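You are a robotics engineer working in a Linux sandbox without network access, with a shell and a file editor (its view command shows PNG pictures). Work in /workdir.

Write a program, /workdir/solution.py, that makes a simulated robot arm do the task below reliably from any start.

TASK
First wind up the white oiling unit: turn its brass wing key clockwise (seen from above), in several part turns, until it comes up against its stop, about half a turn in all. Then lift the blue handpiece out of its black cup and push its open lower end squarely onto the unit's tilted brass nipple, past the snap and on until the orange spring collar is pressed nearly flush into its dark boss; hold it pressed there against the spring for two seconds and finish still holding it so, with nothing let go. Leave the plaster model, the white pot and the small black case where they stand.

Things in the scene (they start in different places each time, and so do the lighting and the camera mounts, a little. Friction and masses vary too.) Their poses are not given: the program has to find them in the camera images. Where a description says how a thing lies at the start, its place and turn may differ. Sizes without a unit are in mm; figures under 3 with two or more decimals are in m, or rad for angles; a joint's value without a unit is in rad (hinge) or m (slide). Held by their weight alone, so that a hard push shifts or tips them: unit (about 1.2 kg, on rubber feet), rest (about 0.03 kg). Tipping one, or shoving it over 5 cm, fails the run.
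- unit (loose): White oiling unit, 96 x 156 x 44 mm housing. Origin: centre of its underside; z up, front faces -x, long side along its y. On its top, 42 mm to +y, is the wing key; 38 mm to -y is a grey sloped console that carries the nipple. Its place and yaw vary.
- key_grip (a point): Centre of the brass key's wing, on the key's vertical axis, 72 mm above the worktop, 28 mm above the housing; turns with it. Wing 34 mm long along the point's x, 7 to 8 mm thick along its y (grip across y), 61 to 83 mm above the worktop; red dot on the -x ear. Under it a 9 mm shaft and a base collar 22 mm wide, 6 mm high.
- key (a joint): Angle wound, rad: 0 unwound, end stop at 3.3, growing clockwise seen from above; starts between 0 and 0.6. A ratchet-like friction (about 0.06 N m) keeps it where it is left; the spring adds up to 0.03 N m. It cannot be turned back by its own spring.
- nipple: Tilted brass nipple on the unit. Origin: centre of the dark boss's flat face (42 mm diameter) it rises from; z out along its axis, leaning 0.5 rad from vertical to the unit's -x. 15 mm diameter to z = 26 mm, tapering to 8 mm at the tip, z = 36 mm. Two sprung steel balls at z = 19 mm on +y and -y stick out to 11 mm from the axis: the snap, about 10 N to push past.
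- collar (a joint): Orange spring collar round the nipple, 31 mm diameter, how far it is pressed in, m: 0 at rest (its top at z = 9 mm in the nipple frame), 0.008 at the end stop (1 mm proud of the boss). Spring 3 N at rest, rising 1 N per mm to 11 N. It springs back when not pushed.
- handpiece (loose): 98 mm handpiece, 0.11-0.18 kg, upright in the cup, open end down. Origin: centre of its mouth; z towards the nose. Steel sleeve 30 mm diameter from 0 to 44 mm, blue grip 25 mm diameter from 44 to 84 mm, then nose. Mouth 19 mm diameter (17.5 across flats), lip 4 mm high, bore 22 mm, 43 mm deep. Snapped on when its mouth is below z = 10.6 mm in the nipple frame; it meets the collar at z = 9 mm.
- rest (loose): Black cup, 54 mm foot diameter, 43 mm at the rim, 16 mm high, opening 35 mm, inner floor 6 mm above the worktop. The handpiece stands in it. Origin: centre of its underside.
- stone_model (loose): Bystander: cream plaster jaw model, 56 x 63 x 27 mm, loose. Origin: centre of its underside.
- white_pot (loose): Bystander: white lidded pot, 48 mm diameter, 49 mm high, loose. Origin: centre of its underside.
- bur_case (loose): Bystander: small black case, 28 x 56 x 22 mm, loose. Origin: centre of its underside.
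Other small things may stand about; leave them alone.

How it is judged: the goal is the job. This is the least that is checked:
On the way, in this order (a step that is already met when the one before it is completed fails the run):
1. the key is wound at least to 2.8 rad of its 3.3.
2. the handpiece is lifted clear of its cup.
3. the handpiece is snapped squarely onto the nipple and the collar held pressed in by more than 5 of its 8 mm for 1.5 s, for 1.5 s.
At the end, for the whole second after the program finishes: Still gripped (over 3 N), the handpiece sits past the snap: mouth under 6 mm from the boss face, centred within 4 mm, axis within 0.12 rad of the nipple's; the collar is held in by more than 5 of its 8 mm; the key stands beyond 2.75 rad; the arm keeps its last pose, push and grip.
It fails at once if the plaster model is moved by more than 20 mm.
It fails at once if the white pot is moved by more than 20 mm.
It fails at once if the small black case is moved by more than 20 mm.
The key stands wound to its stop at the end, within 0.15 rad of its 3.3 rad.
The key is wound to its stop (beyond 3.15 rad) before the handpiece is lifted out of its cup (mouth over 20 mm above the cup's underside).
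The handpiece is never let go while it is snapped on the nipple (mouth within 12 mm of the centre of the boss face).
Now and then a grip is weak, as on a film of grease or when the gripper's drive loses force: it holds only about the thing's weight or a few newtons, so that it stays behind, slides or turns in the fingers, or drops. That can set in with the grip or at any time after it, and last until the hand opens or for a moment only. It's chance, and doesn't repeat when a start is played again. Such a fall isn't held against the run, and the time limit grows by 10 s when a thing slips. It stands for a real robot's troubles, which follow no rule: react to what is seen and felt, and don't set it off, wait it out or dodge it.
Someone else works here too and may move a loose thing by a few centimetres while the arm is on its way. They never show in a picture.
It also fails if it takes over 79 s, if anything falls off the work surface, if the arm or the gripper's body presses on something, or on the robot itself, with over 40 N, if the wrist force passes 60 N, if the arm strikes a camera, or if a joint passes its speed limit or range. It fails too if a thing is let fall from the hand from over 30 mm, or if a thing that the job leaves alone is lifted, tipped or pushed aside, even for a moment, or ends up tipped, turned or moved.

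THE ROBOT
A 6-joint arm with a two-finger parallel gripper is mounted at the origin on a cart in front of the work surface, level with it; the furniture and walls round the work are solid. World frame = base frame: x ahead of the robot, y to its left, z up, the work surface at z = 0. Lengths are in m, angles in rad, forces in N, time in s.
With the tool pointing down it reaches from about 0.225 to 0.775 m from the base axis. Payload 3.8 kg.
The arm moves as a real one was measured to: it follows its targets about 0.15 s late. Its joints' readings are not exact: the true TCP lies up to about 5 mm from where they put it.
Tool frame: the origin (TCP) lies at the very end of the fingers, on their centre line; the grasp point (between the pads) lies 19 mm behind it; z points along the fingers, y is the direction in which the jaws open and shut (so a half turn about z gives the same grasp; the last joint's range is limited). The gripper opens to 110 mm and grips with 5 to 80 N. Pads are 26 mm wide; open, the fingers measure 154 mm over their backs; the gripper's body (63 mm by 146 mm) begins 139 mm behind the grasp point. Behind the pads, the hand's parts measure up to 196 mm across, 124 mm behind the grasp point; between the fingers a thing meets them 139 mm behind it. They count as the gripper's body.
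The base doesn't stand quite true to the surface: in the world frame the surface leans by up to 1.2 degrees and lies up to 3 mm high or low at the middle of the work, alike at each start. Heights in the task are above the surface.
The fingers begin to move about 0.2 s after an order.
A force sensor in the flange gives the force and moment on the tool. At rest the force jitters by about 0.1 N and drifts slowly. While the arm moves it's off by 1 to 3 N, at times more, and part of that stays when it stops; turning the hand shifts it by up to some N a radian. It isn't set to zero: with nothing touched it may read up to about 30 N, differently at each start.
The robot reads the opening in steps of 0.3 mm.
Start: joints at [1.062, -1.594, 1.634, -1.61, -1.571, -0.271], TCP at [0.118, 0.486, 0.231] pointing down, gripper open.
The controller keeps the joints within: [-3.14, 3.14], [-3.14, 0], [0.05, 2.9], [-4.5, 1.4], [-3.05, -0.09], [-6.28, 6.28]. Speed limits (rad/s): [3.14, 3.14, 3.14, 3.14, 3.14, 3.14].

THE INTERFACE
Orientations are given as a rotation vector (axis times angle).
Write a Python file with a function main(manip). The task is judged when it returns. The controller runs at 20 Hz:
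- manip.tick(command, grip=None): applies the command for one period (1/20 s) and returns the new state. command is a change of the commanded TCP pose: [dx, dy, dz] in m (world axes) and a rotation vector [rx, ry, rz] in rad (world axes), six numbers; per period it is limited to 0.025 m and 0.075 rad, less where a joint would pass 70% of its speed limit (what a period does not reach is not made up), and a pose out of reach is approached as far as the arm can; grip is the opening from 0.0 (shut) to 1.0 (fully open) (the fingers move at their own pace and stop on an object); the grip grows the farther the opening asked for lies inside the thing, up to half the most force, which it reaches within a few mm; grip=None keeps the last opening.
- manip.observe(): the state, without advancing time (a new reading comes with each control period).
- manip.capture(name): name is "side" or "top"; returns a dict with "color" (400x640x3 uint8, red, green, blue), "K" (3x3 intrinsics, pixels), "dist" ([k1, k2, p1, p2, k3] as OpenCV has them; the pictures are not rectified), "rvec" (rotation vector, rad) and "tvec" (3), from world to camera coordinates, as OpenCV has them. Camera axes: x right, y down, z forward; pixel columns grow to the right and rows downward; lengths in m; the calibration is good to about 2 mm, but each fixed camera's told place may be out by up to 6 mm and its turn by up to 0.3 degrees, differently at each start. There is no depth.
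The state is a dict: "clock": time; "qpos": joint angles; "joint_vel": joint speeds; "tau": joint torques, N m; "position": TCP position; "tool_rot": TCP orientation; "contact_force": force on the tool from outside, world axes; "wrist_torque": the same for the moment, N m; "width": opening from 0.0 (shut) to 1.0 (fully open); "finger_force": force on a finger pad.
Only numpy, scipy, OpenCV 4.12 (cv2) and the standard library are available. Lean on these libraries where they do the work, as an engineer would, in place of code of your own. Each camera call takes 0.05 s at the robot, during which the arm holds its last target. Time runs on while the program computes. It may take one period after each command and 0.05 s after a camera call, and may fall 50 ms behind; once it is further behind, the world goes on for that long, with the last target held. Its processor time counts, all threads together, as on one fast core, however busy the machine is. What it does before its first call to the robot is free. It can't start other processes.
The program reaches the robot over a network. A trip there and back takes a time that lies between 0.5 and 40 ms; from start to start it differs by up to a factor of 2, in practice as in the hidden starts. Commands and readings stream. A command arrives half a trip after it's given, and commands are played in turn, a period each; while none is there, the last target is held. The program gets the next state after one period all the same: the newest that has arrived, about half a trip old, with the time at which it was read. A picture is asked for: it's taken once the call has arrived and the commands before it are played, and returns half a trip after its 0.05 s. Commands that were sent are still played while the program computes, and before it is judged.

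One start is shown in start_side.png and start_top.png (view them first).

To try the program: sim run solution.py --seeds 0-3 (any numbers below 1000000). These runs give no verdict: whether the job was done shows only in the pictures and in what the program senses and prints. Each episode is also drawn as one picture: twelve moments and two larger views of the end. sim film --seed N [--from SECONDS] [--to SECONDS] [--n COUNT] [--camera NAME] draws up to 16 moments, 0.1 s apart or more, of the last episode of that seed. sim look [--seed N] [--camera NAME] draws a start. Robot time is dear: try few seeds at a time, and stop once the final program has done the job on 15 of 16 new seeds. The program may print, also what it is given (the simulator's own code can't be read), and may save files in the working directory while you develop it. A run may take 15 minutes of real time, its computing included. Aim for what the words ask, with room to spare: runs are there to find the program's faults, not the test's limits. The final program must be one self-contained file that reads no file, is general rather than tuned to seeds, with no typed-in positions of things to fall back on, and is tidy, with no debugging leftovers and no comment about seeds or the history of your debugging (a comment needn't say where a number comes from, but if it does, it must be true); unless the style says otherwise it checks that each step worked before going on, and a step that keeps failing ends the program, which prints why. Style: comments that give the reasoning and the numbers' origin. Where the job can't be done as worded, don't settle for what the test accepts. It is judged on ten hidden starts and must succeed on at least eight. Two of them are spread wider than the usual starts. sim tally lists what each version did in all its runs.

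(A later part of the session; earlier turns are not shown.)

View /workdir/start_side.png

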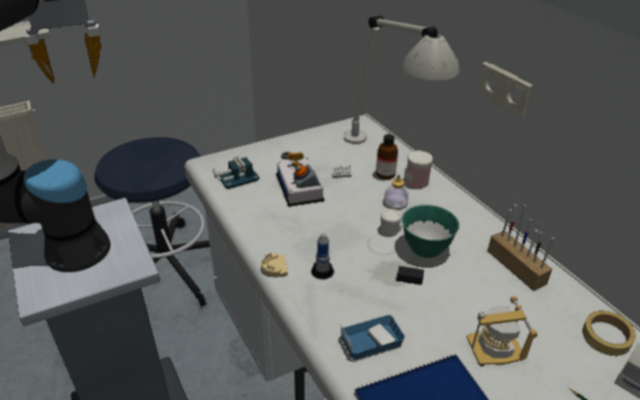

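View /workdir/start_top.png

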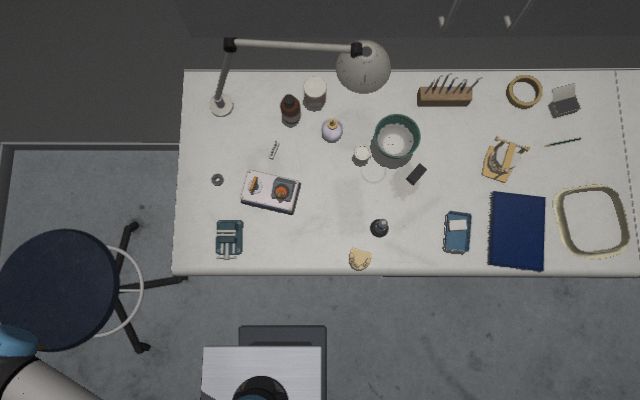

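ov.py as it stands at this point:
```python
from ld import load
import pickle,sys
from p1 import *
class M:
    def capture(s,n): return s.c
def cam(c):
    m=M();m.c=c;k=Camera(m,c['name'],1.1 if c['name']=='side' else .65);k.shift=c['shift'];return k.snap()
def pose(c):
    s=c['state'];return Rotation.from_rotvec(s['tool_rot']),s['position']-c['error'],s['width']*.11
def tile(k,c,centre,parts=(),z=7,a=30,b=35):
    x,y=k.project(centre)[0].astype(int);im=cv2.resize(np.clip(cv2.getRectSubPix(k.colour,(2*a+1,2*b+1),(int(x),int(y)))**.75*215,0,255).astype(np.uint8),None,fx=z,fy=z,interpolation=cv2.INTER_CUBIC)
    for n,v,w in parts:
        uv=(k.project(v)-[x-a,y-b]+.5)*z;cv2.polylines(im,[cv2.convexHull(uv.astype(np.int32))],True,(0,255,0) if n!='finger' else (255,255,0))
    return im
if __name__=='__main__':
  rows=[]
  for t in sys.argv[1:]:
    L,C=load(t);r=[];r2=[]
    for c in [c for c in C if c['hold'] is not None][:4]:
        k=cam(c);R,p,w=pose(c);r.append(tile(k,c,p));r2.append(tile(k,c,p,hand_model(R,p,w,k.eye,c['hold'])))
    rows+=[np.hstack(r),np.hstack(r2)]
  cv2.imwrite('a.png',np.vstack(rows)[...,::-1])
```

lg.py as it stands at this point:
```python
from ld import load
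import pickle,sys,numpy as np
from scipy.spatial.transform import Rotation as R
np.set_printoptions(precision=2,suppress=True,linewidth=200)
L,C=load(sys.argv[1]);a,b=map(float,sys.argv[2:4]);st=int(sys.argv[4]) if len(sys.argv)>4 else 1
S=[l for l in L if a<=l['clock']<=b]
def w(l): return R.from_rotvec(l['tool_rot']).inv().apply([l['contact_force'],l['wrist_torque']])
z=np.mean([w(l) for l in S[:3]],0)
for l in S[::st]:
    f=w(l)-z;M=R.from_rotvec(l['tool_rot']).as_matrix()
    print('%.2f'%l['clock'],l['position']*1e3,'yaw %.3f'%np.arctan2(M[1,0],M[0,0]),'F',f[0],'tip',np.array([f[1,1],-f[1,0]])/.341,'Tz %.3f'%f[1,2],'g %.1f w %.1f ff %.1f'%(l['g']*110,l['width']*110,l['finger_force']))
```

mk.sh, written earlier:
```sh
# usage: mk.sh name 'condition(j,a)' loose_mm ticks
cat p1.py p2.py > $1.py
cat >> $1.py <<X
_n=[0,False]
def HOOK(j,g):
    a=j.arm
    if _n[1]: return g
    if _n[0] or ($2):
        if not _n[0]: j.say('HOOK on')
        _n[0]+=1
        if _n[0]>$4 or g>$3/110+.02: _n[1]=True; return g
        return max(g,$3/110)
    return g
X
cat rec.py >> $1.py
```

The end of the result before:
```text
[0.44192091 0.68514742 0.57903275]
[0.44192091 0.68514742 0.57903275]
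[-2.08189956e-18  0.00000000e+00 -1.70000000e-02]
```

```bash
cd /workdir; sh mk.sh hA 'j.hold is not None and a.tcp[1]>j.cup[1]+0.05' 24.95 12
sh mk.sh hE 'j.hold is not None and a.tcp[2]>0.09' 24.95 12
sh mk.sh hC 'j.hold is not None and a.tcp[2]>0.052' 24.95 2
(sim run hA.py --seeds 6; sim run hE.py --seeds 9; sim run hC.py --seeds 10) | grep -vE "DBG (cupped|unit|lid)|part turn|felt"
```

```text
seed 6: ran (76.78 s, 2.94 s of it while the program computed)
  peaks (forces smoothed over 0.04 s; joint_speed as a share of its limit): {'wrist_N': 11.18, 'joint_speed': 0.3}
  printed:
    log 29729
      0.0 s  unit at [ 0.5512 -0.0542 -0.1816  0.4611], handpiece at [ 0.4892 -0.4115]
     25.4 s  DBG cup shift 0.6
     28.7 s  DBG shoulder 1.0475915833284106
     29.3 s  DBG grip w 22.0 ff 40.0 F [ 0.2 -0.2 -1. ]
    DBG hold [  0.6  -4.2 -18.5] [-0.3  0.  -4.2] 8.5
     30.1 s  the handpiece is lifted
     31.6 s  HOOK on
     33.3 s  the handpiece has left the fingers
    DBG loose 141 [ 0.5491 -0.1605  0.0234  0.5889  0.7738] 180.90637
     36.7 s  the handpiece is at [ 0.549 -0.161  0.023], leaning 0.77 rad
     42.7 s  the handpiece isn't gripped; trying again
    DBG loose 141 [ 0.5488 -0.1609  0.0242  0.5979  0.7684] 184.72751
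     47.4 s  the handpiece is at [ 0.549 -0.161  0.024], leaning 0.77 rad
     53.2 s  the handpiece isn't gripped; trying again
    DBG loose 141 [ 0.5486 -0.161   0.0243  0.6013  0.7721] 181.98434
     58.0 s  the handpiece is at [ 0.549 -0.161  0.024], leaning 0.77 rad
     63.9 s  the handpiece isn't gripped; trying again
    DBG loose 141 [ 0.5492 -0.1604  0.0231  0.5858  0.7706] 178.58044
     68.7 s  the handpiece is at [ 0.549 -0.16   0.023], leaning 0.77 rad
     74.4 s  the handpiece isn't gripped; trying again
     75.5 s  giving up: the handpiece can't be gripped
seed 6 drawn, picture: /workdir/pics/film_42_6.png
1 run
seed 9: stopped at 56.26 s: the program stopped with an error, or used up its computing time (56.26 s, 2.24 s of it while the program computed)
  peaks (forces smoothed over 0.04 s; joint_speed as a share of its limit): {'wrist_N': 12.13, 'joint_speed': 0.28}; upsets: ['unit was moved 22 mm at 2.8 s']
  printed:
    Traceback (most recent call last):
      File "/workdir/hE.py", line 1242, in main
        try: _main(r)
             ~~~~~^^^
      File "/workdir/hE.py", line 1211, in main
        job.mount_handpiece()
        ~~~~~~~~~~~~~~~~~~~^^
      File "/workdir/hE.py", line 1197, in mount_handpiece
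        self.press_on(search=self.slanting or attempt > 0)
        ~~~~~~~~~~~~~^^^^^^^^^^^^^^^^^^^^^^^^^^^^^^^^^^^^^
      File "/workdir/hE.py", line 1156, in press_on
        aims = [(0, 0), (0, 0)] + [(5 * MM * np.cos(a), 5 * MM * np.sin(a))
                                  ~~~~~~~~~~~~~~~~~~~~~~~~~~~~~~~~~~~~~~~~~
    TypeError: can't multiply sequence by non-int of type 'numpy.bool'
    log 30532
      0.0 s  unit at [ 0.4759 -0.0971 -0.3443  0.3873], handpiece at [ 0.4487 -0.4096]
      3.4 s  the unit has moved to [ 0.4574 -0.1076 -0.3362  0.3873]
     26.3 s  DBG cup shift 0.9
     29.5 s  DBG shoulder 0.7368800351779673
     30.1 s  DBG grip w 22.0 ff 40.0 F [ 0.1  0.1 -0.7]
    DBG hold [  2.4  -4.8 -78.5] [-1.   0.  -4.9] -5.6
     30.9 s  the handpiece is lifted
     31.5 s  HOOK on
     31.8 s  the grip has gone weak
    DBG hold [  3.    2.2 -71. ] [-0.1  0.   2. ] -23.8
     36.6 s  DBG set down at -6.3
     38.5 s  the handpiece isn't gripped; trying again
    DBG loose 161 [ 0.3795 -0.4716  0.0135  4.4517  1.1902] 234.28244
     44.0 s  the handpiece is at [ 0.379 -0.472  0.013], leaning 1.19 rad
     54.7 s  DBG grip w 21.7 ff 39.9 F [ 0.1 -0.   0.1]
     55.4 s  the handpiece is lifted
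seed 9 drawn, picture: /workdir/pics/film_43_9.png
1 run
seed 10: ran (43.88 s, 1.56 s of it while the program computed)
  peaks (forces smoothed over 0.04 s; joint_speed as a share of its limit): {'wrist_N': 17.58, 'joint_speed': 0.33}
  printed:
    log 21095
      0.0 s  unit at [ 0.6077 -0.216  -0.2468  0.3594], handpiece at [ 0.5122 -0.437 ]
     25.6 s  DBG cup shift 1.1
     28.9 s  DBG shoulder 1.3533293536075892
     29.5 s  DBG grip w 22.0 ff 40.0 F [ 0.2  0.  -1. ]
     29.8 s  HOOK on
    DBG hold [ 3.3 -3.4 12.4] [ 3.9  0.  -3.4] -8.4
     30.3 s  the handpiece is lifted
    DBG hold [  1.6   1.2 -48. ] [-0.5  0.   1.2] -15.5
     42.5 s  DBG final [-0.  -0.1  1.1] [ 0.1 -0.3 14.1]
     42.5 s  done: holding it pressed on with 14 N, gripped with 40 N
seed 10 drawn, picture: /workdir/pics/film_44_10.png
1 run
```

```bash
cd /workdir; cat > t9.py <<'E'
from ov import *
np.set_printoptions(precision=4,suppress=True)
rows=[]
for t in sys.argv[1:]:
    L,C=load(t);i=[i for i,c in enumerate(C) if c['name']=='top'][1];top=cam(C[i]);s=cam(C[i-1])
    q=find_loose(top,s,(cam(C[0]).blue(),cam(C[1]).blue()));ims=[]
    for kk in(top,s): ims+=[tile(kk,0,q[:3]),tile(kk,0,q[:3],handpiece_model(*loose_frame(q),kk.eye))]
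    rows.append(np.hstack(ims))
cv2.imwrite('a.png',np.vstack(rows)[...,::-1])
E
python3 t9.py 29729 30532; sim film --seed 9 --from 31.3 --to 56 --n 16
```

View /workdir/a.png

```bash
cd /workdir; python3 lg.py 30532 31.2 33 2 | cut -c1-130; python3 lg.py 30532 44 55 8 | cut -c1-130; python3 lg.py 29729 41 43 3 | cut -c1-130
```

```text
DBG loose 141 [ 0.5491 -0.1605  0.0234  0.5889  0.7738] 180.90637
DBG loose 161 [ 0.3795 -0.4716  0.0135  4.4517  1.1902] 234.28244
picture: /workdir/pics/part_2_9.png
```

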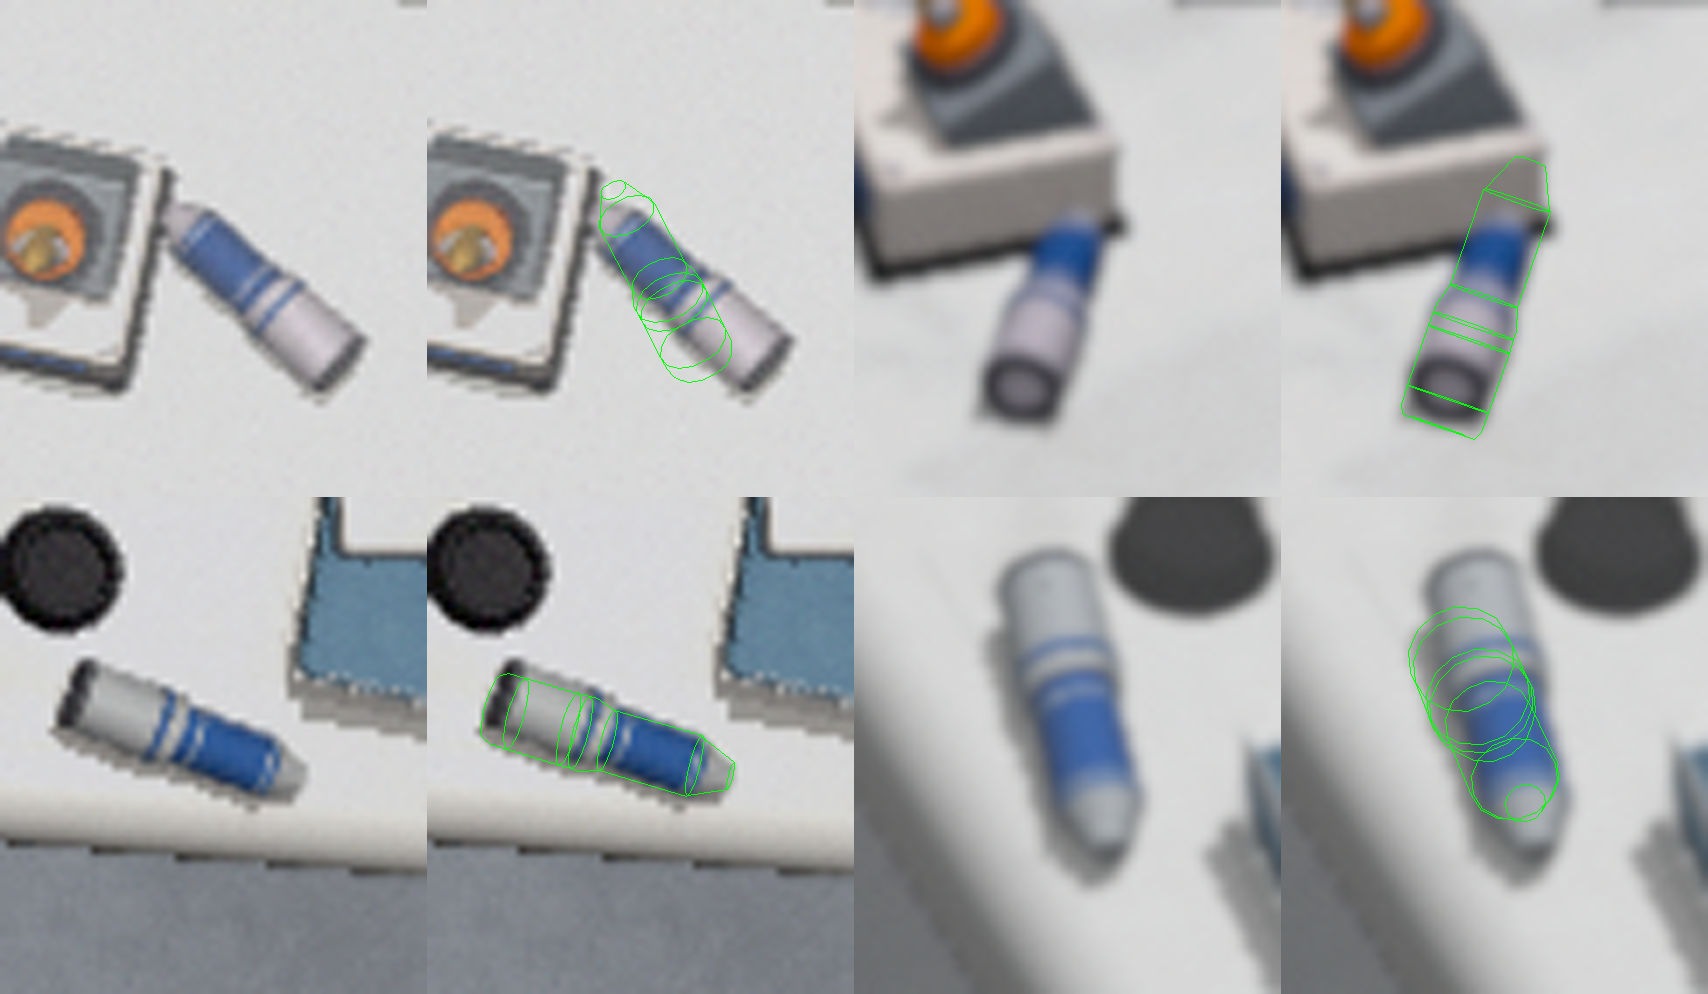

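```text
31.23 [ 447.59 -412.21   79.85] yaw -0.533 F [ 0.23  0.01 -0.34] tip [-0.   -0.01] Tz 0.001 g 17.0 w 22.0 ff 40.0
31.32 [ 447.52 -412.15   80.47] yaw -0.533 F [-0.27  0.09  0.34] tip [0. 0.] Tz 0.005 g 17.0 w 22.0 ff 40.0
31.43 [ 447.28 -412.05   86.02] yaw -0.533 F [-0.36  0.63  0.67] tip [-0.03 -0.01] Tz -0.007 g 17.0 w 22.0 ff 40.0
31.52 [ 447.11 -412.18   99.42] yaw -0.533 F [-0.01  0.11  0.73] tip [0.02 0.  ] Tz 0.004 g 24.9 w 22.0 ff 40.0
31.62 [ 446.87 -412.53  118.69] yaw -0.533 F [-0.16 -0.67  0.36] tip [-0.01 -0.06] Tz -0.001 g 24.9 w 22.0 ff 40.0
31.73 [ 446.58 -412.81  140.08] yaw -0.533 F [-0.2   0.2  -0.65] tip [-0.03  0.01] Tz -0.007 g 24.9 w 23.0 ff 8.9
31.82 [ 446.27 -412.96  159.36] yaw -0.533 F [-0.26  0.28 -2.17] tip [-0.01 -0.07] Tz -0.005 g 24.9 w 24.6 ff 0.2
32.27 [ 445.64 -412.73  179.16] yaw -0.533 F [ 0.36  0.11 -1.2 ] tip [-0.  0.] Tz -0.003 g 24.9 w 24.9 ff 0.0
32.38 [ 445.67 -412.7   178.82] yaw -0.533 F [ 0.23  0.11 -1.68] tip [-0.03 -0.  ] Tz -0.008 g 24.9 w 24.9 ff 0.0
32.48 [ 445.69 -412.71  176.95] yaw -0.533 F [ 0.11  0.2  -2.14] tip [-0.07 -0.02] Tz 0.012 g 17.0 w 24.9 ff 0.0
32.58 [ 445.78 -412.68  173.37] yaw -0.533 F [-0.04  0.37 -2.14] tip [-0.04  0.01] Tz -0.012 g 17.0 w 24.9 ff 0.0
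32.67 [ 445.88 -412.72  168.14] yaw -0.533 F [ 0.08  0.18 -1.9 ] tip [ 0.01 -0.05] Tz 0.006 g 17.0 w 23.3 ff 0.0
32.77 [ 446.03 -412.7   161.49] yaw -0.533 F [ 0.26  0.61 -2.02] tip [-0.04 -0.04] Tz -0.010 g 17.0 w 17.8 ff 0.0
32.88 [ 446.17 -412.68  153.65] yaw -0.533 F [ 0.74 -0.11 -1.74] tip [-0.02 -0.03] Tz -0.002 g 17.0 w 17.1 ff 0.0
32.98 [ 446.35 -412.65  144.88] yaw -0.533 F [ 0.09  0.14 -2.78] tip [-0.07 -0.04] Tz -0.002 g 17.0 w 17.1 ff 0.0
44.84 [117.76 485.96 231.11] yaw 1.548 F [0.02 0.08 0.27] tip [-0.01  0.05] Tz -0.004 g 45.0 w 45.0 ff 0.0
45.24 [130.11 481.89 230.74] yaw 1.545 F [ 0.17 -1.32 -0.4 ] tip [ 0.03 -0.12] Tz 0.019 g 45.0 w 45.0 ff 0.0
45.64 [182.26 461.41 228.75] yaw 1.532 F [ 0.23 -1.07 -0.35] tip [0.02 0.08] Tz 0.011 g 45.0 w 45.0 ff 0.0
46.04 [263.67 416.79 224.63] yaw 1.511 F [-0.25  0.08 -0.46] tip [-0.09  0.34] Tz -0.001 g 45.0 w 45.0 ff 0.0
46.44 [356.86 340.9  217.6 ] yaw 1.481 F [-0.47 -0.59  0.2 ] tip [-0.3   0.61] Tz -0.009 g 45.0 w 45.0 ff 0.0
46.84 [442.94 231.18 207.26] yaw 1.448 F [-0.48  0.61  0.88] tip [-0.65  0.84] Tz -0.014 g 45.0 w 45.0 ff 0.0
47.24 [504.49  92.49 193.56] yaw 1.413 F [-1.89  1.09 -0.13] tip [-1.08  0.97] Tz -0.014 g 45.0 w 45.0 ff 0.0
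47.64 [529.36 -62.45 177.16] yaw 1.380 F [-1.39 -0.73 -0.58] tip [-1.57  0.94] Tz -0.024 g 45.0 w 45.0 ff 0.0
48.04 [ 514.83 -215.28  159.38] yaw 1.353 F [-1.51  0.5  -1.41] tip [-2.    0.78] Tz -0.026 g 45.0 w 45.0 ff 0.0
48.44 [ 470.23 -346.82  142.15] yaw 1.332 F [-3.23  0.55 -0.35] tip [-2.33  0.48] Tz -0.025 g 45.0 w 45.0 ff 0.0
48.84 [ 415.77 -442.3   127.92] yaw 1.317 F [-3.47  0.13 -0.64] tip [-2.56  0.2 ] Tz -0.036 g 45.0 w 45.0 ff 0.0
49.24 [ 376.6  -493.94  119.35] yaw 1.310 F [-3.34 -0.16 -1.86] tip [-2.71 -0.03] Tz -0.051 g 45.0 w 45.0 ff 0.0
49.64 [ 368.87 -503.08  117.82] yaw 1.308 F [-2.59  0.33 -1.44] tip [-2.44  0.07] Tz -0.021 g 45.0 w 45.0 ff 0.0
50.04 [ 368.86 -503.04  117.53] yaw 1.309 F [-2.51  0.02 -1.73] tip [-2.42  0.07] Tz -0.033 g 45.0 w 45.0 ff 0.0
50.44 [ 369.37 -501.47  112.27] yaw 1.309 F [-2.85  0.44 -1.78] tip [-2.4   0.09] Tz -0.033 g 45.0 w 45.0 ff 0.0
50.84 [ 370.57 -497.98  100.77] yaw 1.309 F [-2.46 -0.32 -1.42] tip [-2.41  0.12] Tz -0.025 g 45.0 w 45.0 ff 0.0
51.24 [ 372.17 -493.19   84.91] yaw 1.309 F [-2.65  0.24 -1.13] tip [-2.4   0.12] Tz -0.035 g 45.0 w 45.0 ff 0.0
51.64 [ 374.03 -487.7    66.69] yaw 1.309 F [-2.72  0.26 -1.96] tip [-2.46  0.08] Tz -0.040 g 45.0 w 45.0 ff 0.0
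52.04 [ 375.97 -481.98   47.93] yaw 1.309 F [-2.88  0.13 -1.8 ] tip [-2.46  0.08] Tz -0.047 g 45.0 w 45.0 ff 0.0
52.44 [ 377.73 -476.71   30.6 ] yaw 1.309 F [-2.93 -0.17 -1.13] tip [-2.4   0.08] Tz -0.035 g 45.0 w 45.0 ff 0.0
52.84 [ 379.19 -472.5    16.7 ] yaw 1.309 F [-2.25  0.17 -1.18] tip [-2.41  0.07] Tz -0.046 g 45.0 w 45.0 ff 0.0
53.24 [ 380.07 -469.86    7.97] yaw 1.309 F [-2.98  0.43 -0.98] tip [-2.42  0.11] Tz -0.041 g 45.0 w 45.0 ff 0.0
53.64 [ 380.27 -469.23    5.9 ] yaw 1.308 F [-3.02  0.12 -1.26] tip [-2.44  0.1 ] Tz -0.040 g 37.5 w 44.6 ff 0.0
54.04 [ 380.3  -469.25    5.89] yaw 1.309 F [-3.06  0.14 -1.46] tip [-2.43  0.11] Tz -0.036 g 26.5 w 33.0 ff 0.0
54.44 [ 380.3  -469.23    5.89] yaw 1.309 F [-2.8   0.27 -1.66] tip [-2.4   0.23] Tz -0.042 g 17.0 w 21.7 ff 39.9
54.84 [ 380.25 -469.15    6.22] yaw 1.309 F [-3.5  -0.03  0.04] tip [-2.96  0.07] Tz -0.045 g 17.0 w 21.7 ff 39.9
41.01 [ 572.46 -143.6   123.37] yaw 0.595 F [-0.04 -0.05 -0.2 ] tip [0.01 0.  ] Tz -0.003 g 45.0 w 45.0 ff 0.0
41.16 [ 572.46 -143.63  123.34] yaw 0.595 F [-0.21  0.25 -0.15] tip [-0.01  0.02] Tz -0.001 g 45.0 w 45.0 ff 0.0
41.31 [ 572.33 -143.74  122.7 ] yaw 0.595 F [-0.31  0.25 -0.44] tip [-0.02  0.04] Tz 0.002 g 45.0 w 45.0 ff 0.0
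41.46 [ 571.94 -143.97  121.01] yaw 0.595 F [-0.26  0.13 -0.73] tip [-0.07  0.03] Tz 0.002 g 45.0 w 45.0 ff 0.0
41.61 [ 571.31 -144.47  118.33] yaw 0.595 F [ 0.01 -0.22 -0.76] tip [-0.05  0.08] Tz 0.005 g 45.0 w 45.0 ff 0.0
41.76 [ 570.48 -145.08  114.67] yaw 0.595 F [ 0.08  0.34 -1.17] tip [-0.02  0.08] Tz 0.009 g 45.0 w 45.0 ff 0.0
41.91 [ 569.42 -145.83  110.23] yaw 0.595 F [-0.12  0.1  -0.18] tip [-0.04  0.05] Tz 0.016 g 45.0 w 45.0 ff 0.0
42.06 [ 568.2  -146.74  105.04] yaw 0.595 F [-0.3   0.36 -0.58] tip [-0.06  0.06] Tz -0.001 g 45.0 w 45.0 ff 0.0
42.21 [ 566.86 -147.69   99.29] yaw 0.595 F [-0.26 -0.   -0.43] tip [-0.04  0.08] Tz 0.013 g 45.0 w 45.0 ff 0.0
42.36 [ 565.38 -148.76   93.03] yaw 0.595 F [-0.4   0.54 -0.82] tip [-0.03  0.06] Tz 0.001 g 45.0 w 45.0 ff 0.0
42.51 [ 563.87 -149.87   86.42] yaw 0.595 F [ 0.06  0.27 -0.4 ] tip [-0.04  0.06] Tz -0.008 g 45.0 w 45.0 ff 0.0
42.66 [ 563.06 -151.67   80.29] yaw 0.594 F [ -0.03   6.86 -10.13] tip [0.06 5.56] Tz 0.038 g 45.0 w 45.0 ff 5.0
42.81 [ 563.46 -151.9    81.22] yaw 0.594 F [ 0.26  5.81 -2.  ] tip [0.45 5.32] Tz 0.061 g 45.0 w 45.0 ff 2.8
42.96 [ 563.57 -151.6    82.3 ] yaw 0.594 F [ 0.19  4.83 -0.95] tip [0.27 4.42] Tz 0.052 g 45.0 w 45.0 ff 2.0
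```

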